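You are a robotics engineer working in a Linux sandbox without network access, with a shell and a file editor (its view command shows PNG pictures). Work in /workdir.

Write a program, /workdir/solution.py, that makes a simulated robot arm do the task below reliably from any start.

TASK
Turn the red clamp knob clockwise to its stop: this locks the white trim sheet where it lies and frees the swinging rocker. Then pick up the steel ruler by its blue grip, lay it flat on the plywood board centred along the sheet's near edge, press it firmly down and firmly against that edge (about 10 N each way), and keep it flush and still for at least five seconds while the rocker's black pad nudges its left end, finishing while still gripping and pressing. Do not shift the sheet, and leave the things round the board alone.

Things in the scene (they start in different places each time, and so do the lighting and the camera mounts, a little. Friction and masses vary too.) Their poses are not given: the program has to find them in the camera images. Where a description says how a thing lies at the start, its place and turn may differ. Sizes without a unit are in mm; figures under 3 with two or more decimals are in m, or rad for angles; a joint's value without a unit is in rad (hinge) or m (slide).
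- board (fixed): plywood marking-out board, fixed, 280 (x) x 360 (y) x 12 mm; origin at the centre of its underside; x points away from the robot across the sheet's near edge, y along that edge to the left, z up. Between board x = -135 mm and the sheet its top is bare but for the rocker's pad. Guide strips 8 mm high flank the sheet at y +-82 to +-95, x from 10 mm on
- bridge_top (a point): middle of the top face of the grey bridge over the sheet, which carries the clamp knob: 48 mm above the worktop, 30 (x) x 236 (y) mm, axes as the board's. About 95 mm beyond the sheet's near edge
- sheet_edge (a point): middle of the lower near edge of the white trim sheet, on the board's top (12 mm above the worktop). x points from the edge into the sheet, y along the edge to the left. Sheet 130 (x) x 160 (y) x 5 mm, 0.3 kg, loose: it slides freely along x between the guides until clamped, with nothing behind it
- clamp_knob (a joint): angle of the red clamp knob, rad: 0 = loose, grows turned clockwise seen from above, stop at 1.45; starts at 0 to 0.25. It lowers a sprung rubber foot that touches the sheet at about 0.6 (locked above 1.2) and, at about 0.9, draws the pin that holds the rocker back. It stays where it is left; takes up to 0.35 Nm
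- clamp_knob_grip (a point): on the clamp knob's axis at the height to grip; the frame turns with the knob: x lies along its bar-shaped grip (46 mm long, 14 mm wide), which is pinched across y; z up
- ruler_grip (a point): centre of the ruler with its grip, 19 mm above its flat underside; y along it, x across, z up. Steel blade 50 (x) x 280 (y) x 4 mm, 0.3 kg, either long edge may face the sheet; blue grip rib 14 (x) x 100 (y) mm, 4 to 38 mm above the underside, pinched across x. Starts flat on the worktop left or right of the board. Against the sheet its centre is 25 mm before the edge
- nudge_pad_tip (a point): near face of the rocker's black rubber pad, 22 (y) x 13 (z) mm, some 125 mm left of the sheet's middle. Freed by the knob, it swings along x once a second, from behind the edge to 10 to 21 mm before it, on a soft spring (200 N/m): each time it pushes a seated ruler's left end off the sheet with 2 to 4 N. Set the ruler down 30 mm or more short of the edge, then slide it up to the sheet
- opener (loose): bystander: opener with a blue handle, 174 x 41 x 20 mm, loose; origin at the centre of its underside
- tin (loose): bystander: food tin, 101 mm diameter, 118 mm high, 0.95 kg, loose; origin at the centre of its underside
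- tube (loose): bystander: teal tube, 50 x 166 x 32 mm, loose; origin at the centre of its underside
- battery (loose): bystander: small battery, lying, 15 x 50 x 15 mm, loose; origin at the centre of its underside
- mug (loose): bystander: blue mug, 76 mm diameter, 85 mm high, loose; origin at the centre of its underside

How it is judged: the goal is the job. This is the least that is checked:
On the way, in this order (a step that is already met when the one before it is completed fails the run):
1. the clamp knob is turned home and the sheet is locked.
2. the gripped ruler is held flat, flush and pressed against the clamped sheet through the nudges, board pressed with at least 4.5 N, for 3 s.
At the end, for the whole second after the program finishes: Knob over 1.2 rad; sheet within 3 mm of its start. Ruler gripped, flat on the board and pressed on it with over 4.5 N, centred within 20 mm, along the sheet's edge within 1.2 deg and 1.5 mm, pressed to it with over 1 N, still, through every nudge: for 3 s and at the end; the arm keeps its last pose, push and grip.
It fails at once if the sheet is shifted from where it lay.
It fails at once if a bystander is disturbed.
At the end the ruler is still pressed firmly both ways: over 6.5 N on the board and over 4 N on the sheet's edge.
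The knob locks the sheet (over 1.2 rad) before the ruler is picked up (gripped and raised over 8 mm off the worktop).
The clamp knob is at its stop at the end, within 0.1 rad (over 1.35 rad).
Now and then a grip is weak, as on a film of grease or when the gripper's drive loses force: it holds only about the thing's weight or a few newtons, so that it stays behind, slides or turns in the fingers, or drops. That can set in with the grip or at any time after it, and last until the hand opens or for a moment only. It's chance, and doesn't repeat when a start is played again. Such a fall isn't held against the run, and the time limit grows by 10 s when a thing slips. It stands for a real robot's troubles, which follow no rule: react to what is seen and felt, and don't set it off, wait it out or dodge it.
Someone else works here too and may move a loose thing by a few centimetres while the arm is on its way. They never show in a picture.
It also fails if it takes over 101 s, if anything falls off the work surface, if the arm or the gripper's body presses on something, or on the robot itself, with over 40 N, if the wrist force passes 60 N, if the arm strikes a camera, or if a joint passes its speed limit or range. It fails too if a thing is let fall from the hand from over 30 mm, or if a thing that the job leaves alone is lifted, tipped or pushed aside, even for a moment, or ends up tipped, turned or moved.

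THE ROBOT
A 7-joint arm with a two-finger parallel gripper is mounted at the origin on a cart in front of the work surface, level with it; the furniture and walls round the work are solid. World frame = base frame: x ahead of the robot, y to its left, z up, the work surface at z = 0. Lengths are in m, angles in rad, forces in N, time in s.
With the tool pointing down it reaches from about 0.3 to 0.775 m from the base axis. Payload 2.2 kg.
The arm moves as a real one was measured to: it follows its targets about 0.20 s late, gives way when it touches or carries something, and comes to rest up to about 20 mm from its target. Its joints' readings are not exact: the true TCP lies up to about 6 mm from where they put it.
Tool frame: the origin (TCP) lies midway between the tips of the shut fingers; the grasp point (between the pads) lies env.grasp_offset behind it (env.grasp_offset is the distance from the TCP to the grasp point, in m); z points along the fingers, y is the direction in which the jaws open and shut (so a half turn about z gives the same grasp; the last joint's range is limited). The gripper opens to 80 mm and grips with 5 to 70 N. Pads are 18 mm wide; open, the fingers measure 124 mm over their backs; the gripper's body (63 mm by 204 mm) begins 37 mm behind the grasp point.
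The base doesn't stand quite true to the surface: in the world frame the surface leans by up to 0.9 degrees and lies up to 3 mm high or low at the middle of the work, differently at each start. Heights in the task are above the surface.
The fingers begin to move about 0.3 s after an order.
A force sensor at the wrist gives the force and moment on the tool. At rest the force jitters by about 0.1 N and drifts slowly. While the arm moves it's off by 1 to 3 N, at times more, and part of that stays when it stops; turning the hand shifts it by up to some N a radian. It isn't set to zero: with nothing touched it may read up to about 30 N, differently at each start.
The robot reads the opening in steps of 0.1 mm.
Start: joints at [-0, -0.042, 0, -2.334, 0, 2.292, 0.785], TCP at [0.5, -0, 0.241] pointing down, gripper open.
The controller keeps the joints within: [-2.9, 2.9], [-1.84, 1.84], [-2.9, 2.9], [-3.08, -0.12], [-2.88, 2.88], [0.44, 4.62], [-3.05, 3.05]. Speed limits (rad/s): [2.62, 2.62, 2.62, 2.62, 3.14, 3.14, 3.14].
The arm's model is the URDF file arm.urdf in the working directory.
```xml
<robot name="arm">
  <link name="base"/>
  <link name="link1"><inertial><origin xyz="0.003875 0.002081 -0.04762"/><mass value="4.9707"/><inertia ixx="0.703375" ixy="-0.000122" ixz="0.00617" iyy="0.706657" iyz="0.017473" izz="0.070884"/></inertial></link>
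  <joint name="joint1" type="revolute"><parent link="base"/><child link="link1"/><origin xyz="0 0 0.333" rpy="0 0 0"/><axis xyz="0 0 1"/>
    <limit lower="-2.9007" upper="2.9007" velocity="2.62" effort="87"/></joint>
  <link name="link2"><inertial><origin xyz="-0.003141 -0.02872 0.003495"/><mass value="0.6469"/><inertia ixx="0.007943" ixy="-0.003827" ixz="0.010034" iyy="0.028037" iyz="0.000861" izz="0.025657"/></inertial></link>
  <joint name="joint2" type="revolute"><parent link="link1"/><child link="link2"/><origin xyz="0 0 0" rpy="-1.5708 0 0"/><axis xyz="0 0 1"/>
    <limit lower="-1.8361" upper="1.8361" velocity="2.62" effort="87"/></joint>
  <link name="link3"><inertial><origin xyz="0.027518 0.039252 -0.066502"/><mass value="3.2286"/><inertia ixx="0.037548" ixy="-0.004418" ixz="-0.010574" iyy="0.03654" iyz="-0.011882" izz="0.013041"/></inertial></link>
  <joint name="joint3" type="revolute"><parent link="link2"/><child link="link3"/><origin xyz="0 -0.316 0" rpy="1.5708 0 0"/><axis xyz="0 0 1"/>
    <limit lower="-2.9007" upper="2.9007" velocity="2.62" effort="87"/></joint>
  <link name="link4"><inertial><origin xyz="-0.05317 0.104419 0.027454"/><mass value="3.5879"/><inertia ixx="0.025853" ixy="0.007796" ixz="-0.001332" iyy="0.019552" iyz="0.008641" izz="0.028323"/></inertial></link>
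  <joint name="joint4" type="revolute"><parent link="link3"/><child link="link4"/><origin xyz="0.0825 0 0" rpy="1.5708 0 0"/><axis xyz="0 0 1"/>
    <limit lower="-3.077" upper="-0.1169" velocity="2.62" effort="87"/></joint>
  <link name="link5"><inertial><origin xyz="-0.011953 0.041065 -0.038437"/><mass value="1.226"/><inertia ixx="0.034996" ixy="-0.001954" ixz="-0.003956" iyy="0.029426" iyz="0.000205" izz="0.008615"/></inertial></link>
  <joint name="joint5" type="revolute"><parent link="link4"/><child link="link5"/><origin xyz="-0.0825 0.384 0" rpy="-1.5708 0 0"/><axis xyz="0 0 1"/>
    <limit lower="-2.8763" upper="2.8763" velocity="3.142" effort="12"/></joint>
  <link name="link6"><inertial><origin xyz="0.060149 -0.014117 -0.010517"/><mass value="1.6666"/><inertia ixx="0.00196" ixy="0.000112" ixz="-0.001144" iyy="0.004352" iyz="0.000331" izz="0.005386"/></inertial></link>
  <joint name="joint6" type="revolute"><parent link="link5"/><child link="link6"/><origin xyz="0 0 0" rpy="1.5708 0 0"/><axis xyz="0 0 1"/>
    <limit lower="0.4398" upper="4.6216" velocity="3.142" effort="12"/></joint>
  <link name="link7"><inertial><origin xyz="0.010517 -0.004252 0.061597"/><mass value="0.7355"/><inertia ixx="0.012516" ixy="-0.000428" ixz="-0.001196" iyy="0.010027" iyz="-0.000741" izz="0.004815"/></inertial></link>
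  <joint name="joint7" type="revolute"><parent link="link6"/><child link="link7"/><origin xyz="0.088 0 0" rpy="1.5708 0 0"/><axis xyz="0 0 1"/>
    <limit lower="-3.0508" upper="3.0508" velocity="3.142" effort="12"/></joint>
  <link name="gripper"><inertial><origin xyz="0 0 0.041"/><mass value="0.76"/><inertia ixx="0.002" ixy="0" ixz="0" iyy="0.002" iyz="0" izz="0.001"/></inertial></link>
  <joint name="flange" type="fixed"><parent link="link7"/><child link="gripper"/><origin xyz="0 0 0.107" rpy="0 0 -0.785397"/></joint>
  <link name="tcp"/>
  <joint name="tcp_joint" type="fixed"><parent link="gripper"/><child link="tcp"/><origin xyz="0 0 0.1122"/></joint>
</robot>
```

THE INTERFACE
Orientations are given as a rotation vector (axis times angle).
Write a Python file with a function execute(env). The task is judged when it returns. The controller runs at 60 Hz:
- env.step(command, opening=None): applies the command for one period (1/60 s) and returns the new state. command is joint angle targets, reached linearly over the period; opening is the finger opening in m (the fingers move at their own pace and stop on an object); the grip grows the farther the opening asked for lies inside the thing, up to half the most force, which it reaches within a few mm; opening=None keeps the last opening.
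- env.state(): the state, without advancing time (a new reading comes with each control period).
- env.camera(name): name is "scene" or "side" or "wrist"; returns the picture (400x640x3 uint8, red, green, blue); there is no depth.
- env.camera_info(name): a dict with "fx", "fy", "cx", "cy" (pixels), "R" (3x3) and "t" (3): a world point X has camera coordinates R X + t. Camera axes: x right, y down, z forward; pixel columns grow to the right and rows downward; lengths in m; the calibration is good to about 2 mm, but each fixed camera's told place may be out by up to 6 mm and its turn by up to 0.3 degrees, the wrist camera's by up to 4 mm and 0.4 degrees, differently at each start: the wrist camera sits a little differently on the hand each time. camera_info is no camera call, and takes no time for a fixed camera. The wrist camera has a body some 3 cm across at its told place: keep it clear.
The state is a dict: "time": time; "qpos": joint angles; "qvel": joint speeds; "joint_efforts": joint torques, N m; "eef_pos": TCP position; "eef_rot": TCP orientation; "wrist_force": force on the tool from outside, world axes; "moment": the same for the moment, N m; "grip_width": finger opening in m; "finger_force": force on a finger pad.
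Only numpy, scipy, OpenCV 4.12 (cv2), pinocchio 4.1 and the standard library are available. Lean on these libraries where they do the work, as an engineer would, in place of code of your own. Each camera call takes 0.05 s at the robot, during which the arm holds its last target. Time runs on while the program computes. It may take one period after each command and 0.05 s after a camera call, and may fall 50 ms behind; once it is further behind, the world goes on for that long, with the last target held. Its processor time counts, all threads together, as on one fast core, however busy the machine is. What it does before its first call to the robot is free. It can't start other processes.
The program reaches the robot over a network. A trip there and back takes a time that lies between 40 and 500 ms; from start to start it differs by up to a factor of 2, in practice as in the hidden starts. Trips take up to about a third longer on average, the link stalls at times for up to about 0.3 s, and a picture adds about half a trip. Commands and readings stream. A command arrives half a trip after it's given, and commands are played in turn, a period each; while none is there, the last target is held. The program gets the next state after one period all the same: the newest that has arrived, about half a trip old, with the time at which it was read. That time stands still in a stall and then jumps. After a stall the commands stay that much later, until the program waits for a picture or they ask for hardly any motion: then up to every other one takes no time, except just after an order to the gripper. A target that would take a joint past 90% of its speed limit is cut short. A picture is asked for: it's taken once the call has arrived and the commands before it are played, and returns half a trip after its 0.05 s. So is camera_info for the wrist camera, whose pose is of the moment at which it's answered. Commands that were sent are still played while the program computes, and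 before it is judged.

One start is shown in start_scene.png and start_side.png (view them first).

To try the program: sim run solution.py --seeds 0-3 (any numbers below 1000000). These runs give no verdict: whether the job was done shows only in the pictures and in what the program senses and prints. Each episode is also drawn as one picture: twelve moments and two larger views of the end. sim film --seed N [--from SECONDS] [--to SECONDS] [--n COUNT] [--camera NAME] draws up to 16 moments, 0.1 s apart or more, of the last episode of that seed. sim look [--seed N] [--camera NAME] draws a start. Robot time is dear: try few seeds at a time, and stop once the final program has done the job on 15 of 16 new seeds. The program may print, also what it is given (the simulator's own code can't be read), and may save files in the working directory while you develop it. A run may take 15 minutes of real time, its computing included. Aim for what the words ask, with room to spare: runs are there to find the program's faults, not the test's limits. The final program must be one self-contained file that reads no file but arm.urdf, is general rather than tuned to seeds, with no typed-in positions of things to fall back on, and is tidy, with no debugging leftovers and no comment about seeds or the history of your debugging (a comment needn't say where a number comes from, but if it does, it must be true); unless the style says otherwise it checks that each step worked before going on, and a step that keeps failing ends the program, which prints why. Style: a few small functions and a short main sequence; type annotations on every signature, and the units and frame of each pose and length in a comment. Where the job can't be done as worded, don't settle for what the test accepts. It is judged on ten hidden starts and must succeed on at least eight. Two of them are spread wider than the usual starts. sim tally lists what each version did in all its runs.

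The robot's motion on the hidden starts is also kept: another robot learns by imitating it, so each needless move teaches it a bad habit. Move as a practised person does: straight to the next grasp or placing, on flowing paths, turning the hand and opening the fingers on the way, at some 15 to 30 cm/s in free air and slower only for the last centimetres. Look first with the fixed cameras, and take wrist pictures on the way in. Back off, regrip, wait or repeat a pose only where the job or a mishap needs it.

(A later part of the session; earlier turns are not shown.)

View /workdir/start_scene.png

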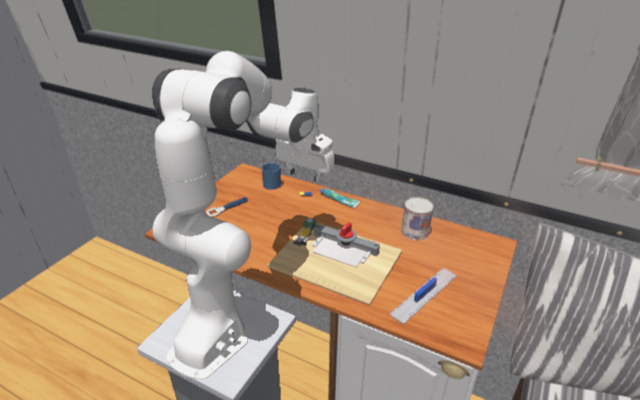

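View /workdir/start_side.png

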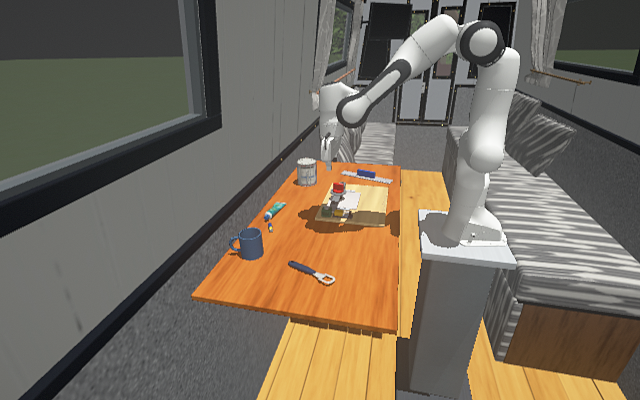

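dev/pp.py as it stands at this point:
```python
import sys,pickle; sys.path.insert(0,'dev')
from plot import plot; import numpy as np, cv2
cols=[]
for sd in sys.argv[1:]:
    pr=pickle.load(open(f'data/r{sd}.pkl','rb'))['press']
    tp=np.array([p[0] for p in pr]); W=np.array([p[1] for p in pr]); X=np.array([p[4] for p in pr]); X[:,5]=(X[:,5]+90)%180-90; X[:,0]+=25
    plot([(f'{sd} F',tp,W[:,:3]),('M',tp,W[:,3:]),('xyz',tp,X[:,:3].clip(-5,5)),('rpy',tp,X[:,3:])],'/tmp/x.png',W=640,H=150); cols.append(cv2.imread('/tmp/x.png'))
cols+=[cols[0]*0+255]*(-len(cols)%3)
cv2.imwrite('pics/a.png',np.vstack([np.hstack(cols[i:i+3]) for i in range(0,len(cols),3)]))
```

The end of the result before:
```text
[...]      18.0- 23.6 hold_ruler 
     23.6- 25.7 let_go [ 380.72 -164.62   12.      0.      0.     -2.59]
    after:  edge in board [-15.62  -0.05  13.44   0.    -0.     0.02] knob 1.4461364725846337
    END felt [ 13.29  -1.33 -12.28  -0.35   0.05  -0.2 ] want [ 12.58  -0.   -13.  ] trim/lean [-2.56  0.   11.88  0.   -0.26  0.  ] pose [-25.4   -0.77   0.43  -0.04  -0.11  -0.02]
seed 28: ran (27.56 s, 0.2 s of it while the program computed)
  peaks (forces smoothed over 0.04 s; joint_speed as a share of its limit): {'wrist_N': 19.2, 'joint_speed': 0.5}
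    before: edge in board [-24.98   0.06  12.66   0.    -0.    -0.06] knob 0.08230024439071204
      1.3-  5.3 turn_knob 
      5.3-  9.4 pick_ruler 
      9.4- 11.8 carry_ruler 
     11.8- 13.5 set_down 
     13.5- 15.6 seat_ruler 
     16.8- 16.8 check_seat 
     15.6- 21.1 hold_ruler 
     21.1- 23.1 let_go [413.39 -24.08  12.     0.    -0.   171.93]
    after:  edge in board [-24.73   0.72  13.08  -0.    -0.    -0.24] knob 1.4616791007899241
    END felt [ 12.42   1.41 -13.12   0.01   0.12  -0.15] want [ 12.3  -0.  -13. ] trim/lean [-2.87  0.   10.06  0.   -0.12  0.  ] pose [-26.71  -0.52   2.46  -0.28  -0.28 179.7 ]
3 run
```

```bash
cd /workdir; sim run solution.py --seeds 100-107 2>&1 | tee data/fin1.log | grep -v printed
```

```text
seed 100: ran (22.33 s)
  peaks (forces smoothed over 0.04 s; joint_speed as a share of its limit): {'wrist_N': 19.53, 'joint_speed': 0.57}
    done: the sheet is locked and the ruler is held along its edge
seed 101: ran (22.89 s)
  peaks (forces smoothed over 0.04 s; joint_speed as a share of its limit): {'wrist_N': 19.22, 'joint_speed': 0.41}
    done: the sheet is locked and the ruler is held along its edge
seed 102: ran (31.35 s, 0.11 s of it while the program computed)
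  peaks (forces smoothed over 0.04 s; joint_speed as a share of its limit): {'wrist_N': 21.64, 'joint_speed': 0.41}; upsets: ['ruler was moved 26 mm at 6.7 s']
    laying the ruler: the grip gave way under the pressing; trying again
    done: the sheet is locked and the ruler is held along its edge
seed 103: ran (24.82 s)
  peaks (forces smoothed over 0.04 s; joint_speed as a share of its limit): {'wrist_N': 18.06, 'joint_speed': 0.41}; upsets: ['ruler was moved 18 mm at 8.1 s']
    done: the sheet is locked and the ruler is held along its edge
seed 104: ran (23.87 s, 0.17 s of it while the program computed)
  peaks (forces smoothed over 0.04 s; joint_speed as a share of its limit): {'wrist_N': 19.37, 'joint_speed': 0.41}
    done: the sheet is locked and the ruler is held along its edge
seed 105: ran (24.37 s, 0.05 s of it while the program computed)
  peaks (forces smoothed over 0.04 s; joint_speed as a share of its limit): {'wrist_N': 18.9, 'joint_speed': 0.47}; upsets: ['ruler was moved 29 mm at 7.2 s']
    done: the sheet is locked and the ruler is held along its edge
seed 106: ran (22.46 s)
  peaks (forces smoothed over 0.04 s; joint_speed as a share of its limit): {'wrist_N': 18.6, 'joint_speed': 0.41}
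    done: the sheet is locked and the ruler is held along its edge
seed 107: ran (22.64 s)
  peaks (forces smoothed over 0.04 s; joint_speed as a share of its limit): {'wrist_N': 18.86, 'joint_speed': 0.41}
    done: the sheet is locked and the ruler is held along its edge
seed 100 drawn, picture: /workdir/pics/film_50_100.png
seed 101 drawn, picture: /workdir/pics/film_50_101.png
seed 102 drawn, picture: /workdir/pics/film_50_102.png
seed 103 drawn, picture: /workdir/pics/film_50_103.png
seed 104 drawn, picture: /workdir/pics/film_50_104.png
seed 105 drawn, picture: /workdir/pics/film_50_105.png
seed 106 drawn, picture: /workdir/pics/film_50_106.png
seed 107 drawn, picture: /workdir/pics/film_50_107.png
8 run
```

```bash
cd /workdir; sim run solution.py --seeds 108-115 2>&1 | tee data/fin2.log | grep -v -e printed -e drawn; python - <<'E'
import cv2,glob,numpy as np
T=[]
for s in range(100,116):
    im=cv2.imread(sorted(glob.glob(f'pics/film_*_{s}.png'))[-1])[675:,:600]; im=cv2.resize(im,(480,360),interpolation=cv2.INTER_AREA); cv2.putText(im,str(s),(400,30),0,.9,(0,0,255),2); T.append(im)
cv2.imwrite('pics/a.png',np.vstack([np.hstack(T[i:i+4]) for i in range(0,16,4)]))
E
```

View /workdir/pics/a.png

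```text
seed 108: ran (24.29 s, 0.06 s of it while the program computed)
  peaks (forces smoothed over 0.04 s; joint_speed as a share of its limit): {'wrist_N': 20.36, 'joint_speed': 0.41}; upsets: ['ruler was moved 27 mm at 7.5 s']
    done: the sheet is locked and the ruler is held along its edge
seed 109: ran (22.95 s, 0.07 s of it while the program computed)
  peaks (forces smoothed over 0.04 s; joint_speed as a share of its limit): {'wrist_N': 19.38, 'joint_speed': 0.49}
    done: the sheet is locked and the ruler is held along its edge
seed 110: ran (23.52 s)
  peaks (forces smoothed over 0.04 s; joint_speed as a share of its limit): {'wrist_N': 17.46, 'joint_speed': 0.41}
    done: the sheet is locked and the ruler is held along its edge
seed 111: ran (22.52 s, 0.09 s of it while the program computed)
  peaks (forces smoothed over 0.04 s; joint_speed as a share of its limit): {'wrist_N': 20.23, 'joint_speed': 0.42}
    done: the sheet is locked and the ruler is held along its edge
seed 112: ran (24.95 s, 0.3 s of it while the program computed)
  peaks (forces smoothed over 0.04 s; joint_speed as a share of its limit): {'wrist_N': 21.91, 'joint_speed': 0.46}
    done: the sheet is locked and the ruler is held along its edge
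seed 113: ran (23.96 s, 0.05 s of it while the program computed)
  peaks (forces smoothed over 0.04 s; joint_speed as a share of its limit): {'wrist_N': 23.59, 'joint_speed': 0.43}
    done: the sheet is locked and the ruler is held along its edge
seed 114: ran (22.44 s)
  peaks (forces smoothed over 0.04 s; joint_speed as a share of its limit): {'wrist_N': 19.53, 'joint_speed': 0.53}
    done: the sheet is locked and the ruler is held along its edge
seed 115: ran (23.47 s)
  peaks (forces smoothed over 0.04 s; joint_speed as a share of its limit): {'wrist_N': 21.78, 'joint_speed': 0.41}
    done: the sheet is locked and the ruler is held along its edge
8 run
```

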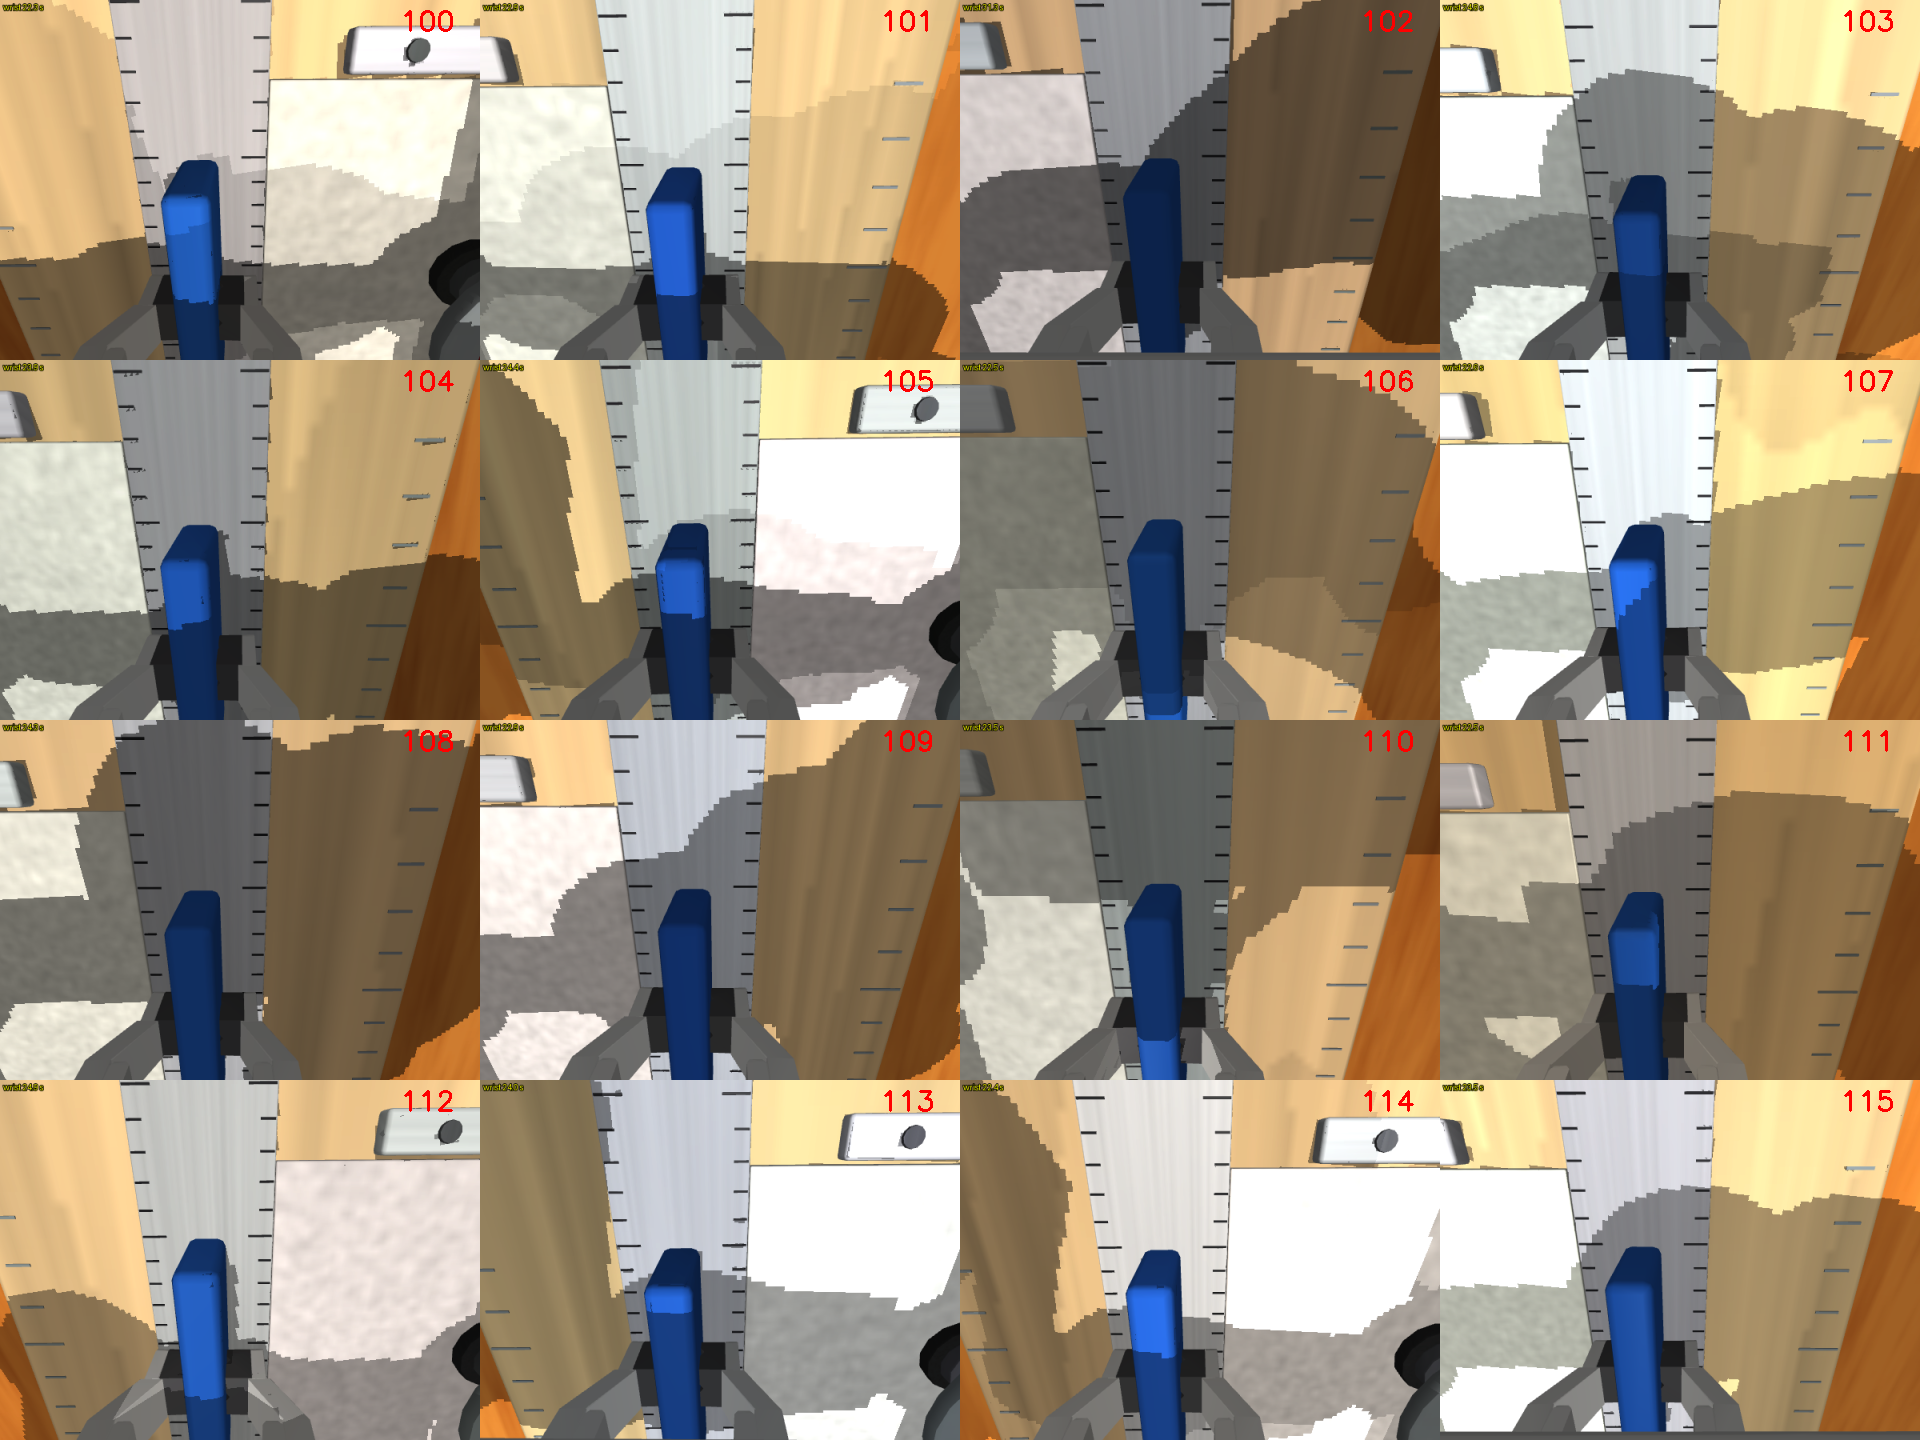

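```bash
cd /workdir; sim tally solution.py | tail -8; grep -n -i -e seed -e debug -e pickle -e 'open(' solution.py; wc -l solution.py
```

View /workdir/pics/film_50_102.png

```text
version 4, dev/h.py: 3 runs, on seeds 2; peak wrist force 16 N, highest fall 0 mm, largest shift of a thing to be left alone 0 mm
version 5, dev/h.py: 14 runs, on seeds 4-17; peak wrist force 24 N, highest fall 0 mm, largest shift of a thing to be left alone 352 mm
version 6, dev/f_a.py: 1 runs, on seeds 18; peak wrist force 14 N, highest fall 43 mm, largest shift of a thing to be left alone 0 mm
version 7, dev/f_b.py: 1 runs, on seeds 6; peak wrist force 24 N, highest fall 0 mm, largest shift of a thing to be left alone 0 mm
version 8, dev/f_c.py: 1 runs, on seeds 19; peak wrist force 14 N, highest fall 0 mm, largest shift of a thing to be left alone 0 mm
version 9, dev/h.py: 6 runs, on seeds 20-25; peak wrist force 21 N, highest fall 0 mm, largest shift of a thing to be left alone 0 mm
version 10, dev/chk.py: 3 runs, on seeds 26-28; peak wrist force 20 N, highest fall 0 mm, largest shift of a thing to be left alone 0 mm
version 11, solution.py as it stands: 16 runs, on seeds 100-115; peak wrist force 24 N, highest fall 0 mm, largest shift of a thing to be left alone 1 mm
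723 solution.py
```

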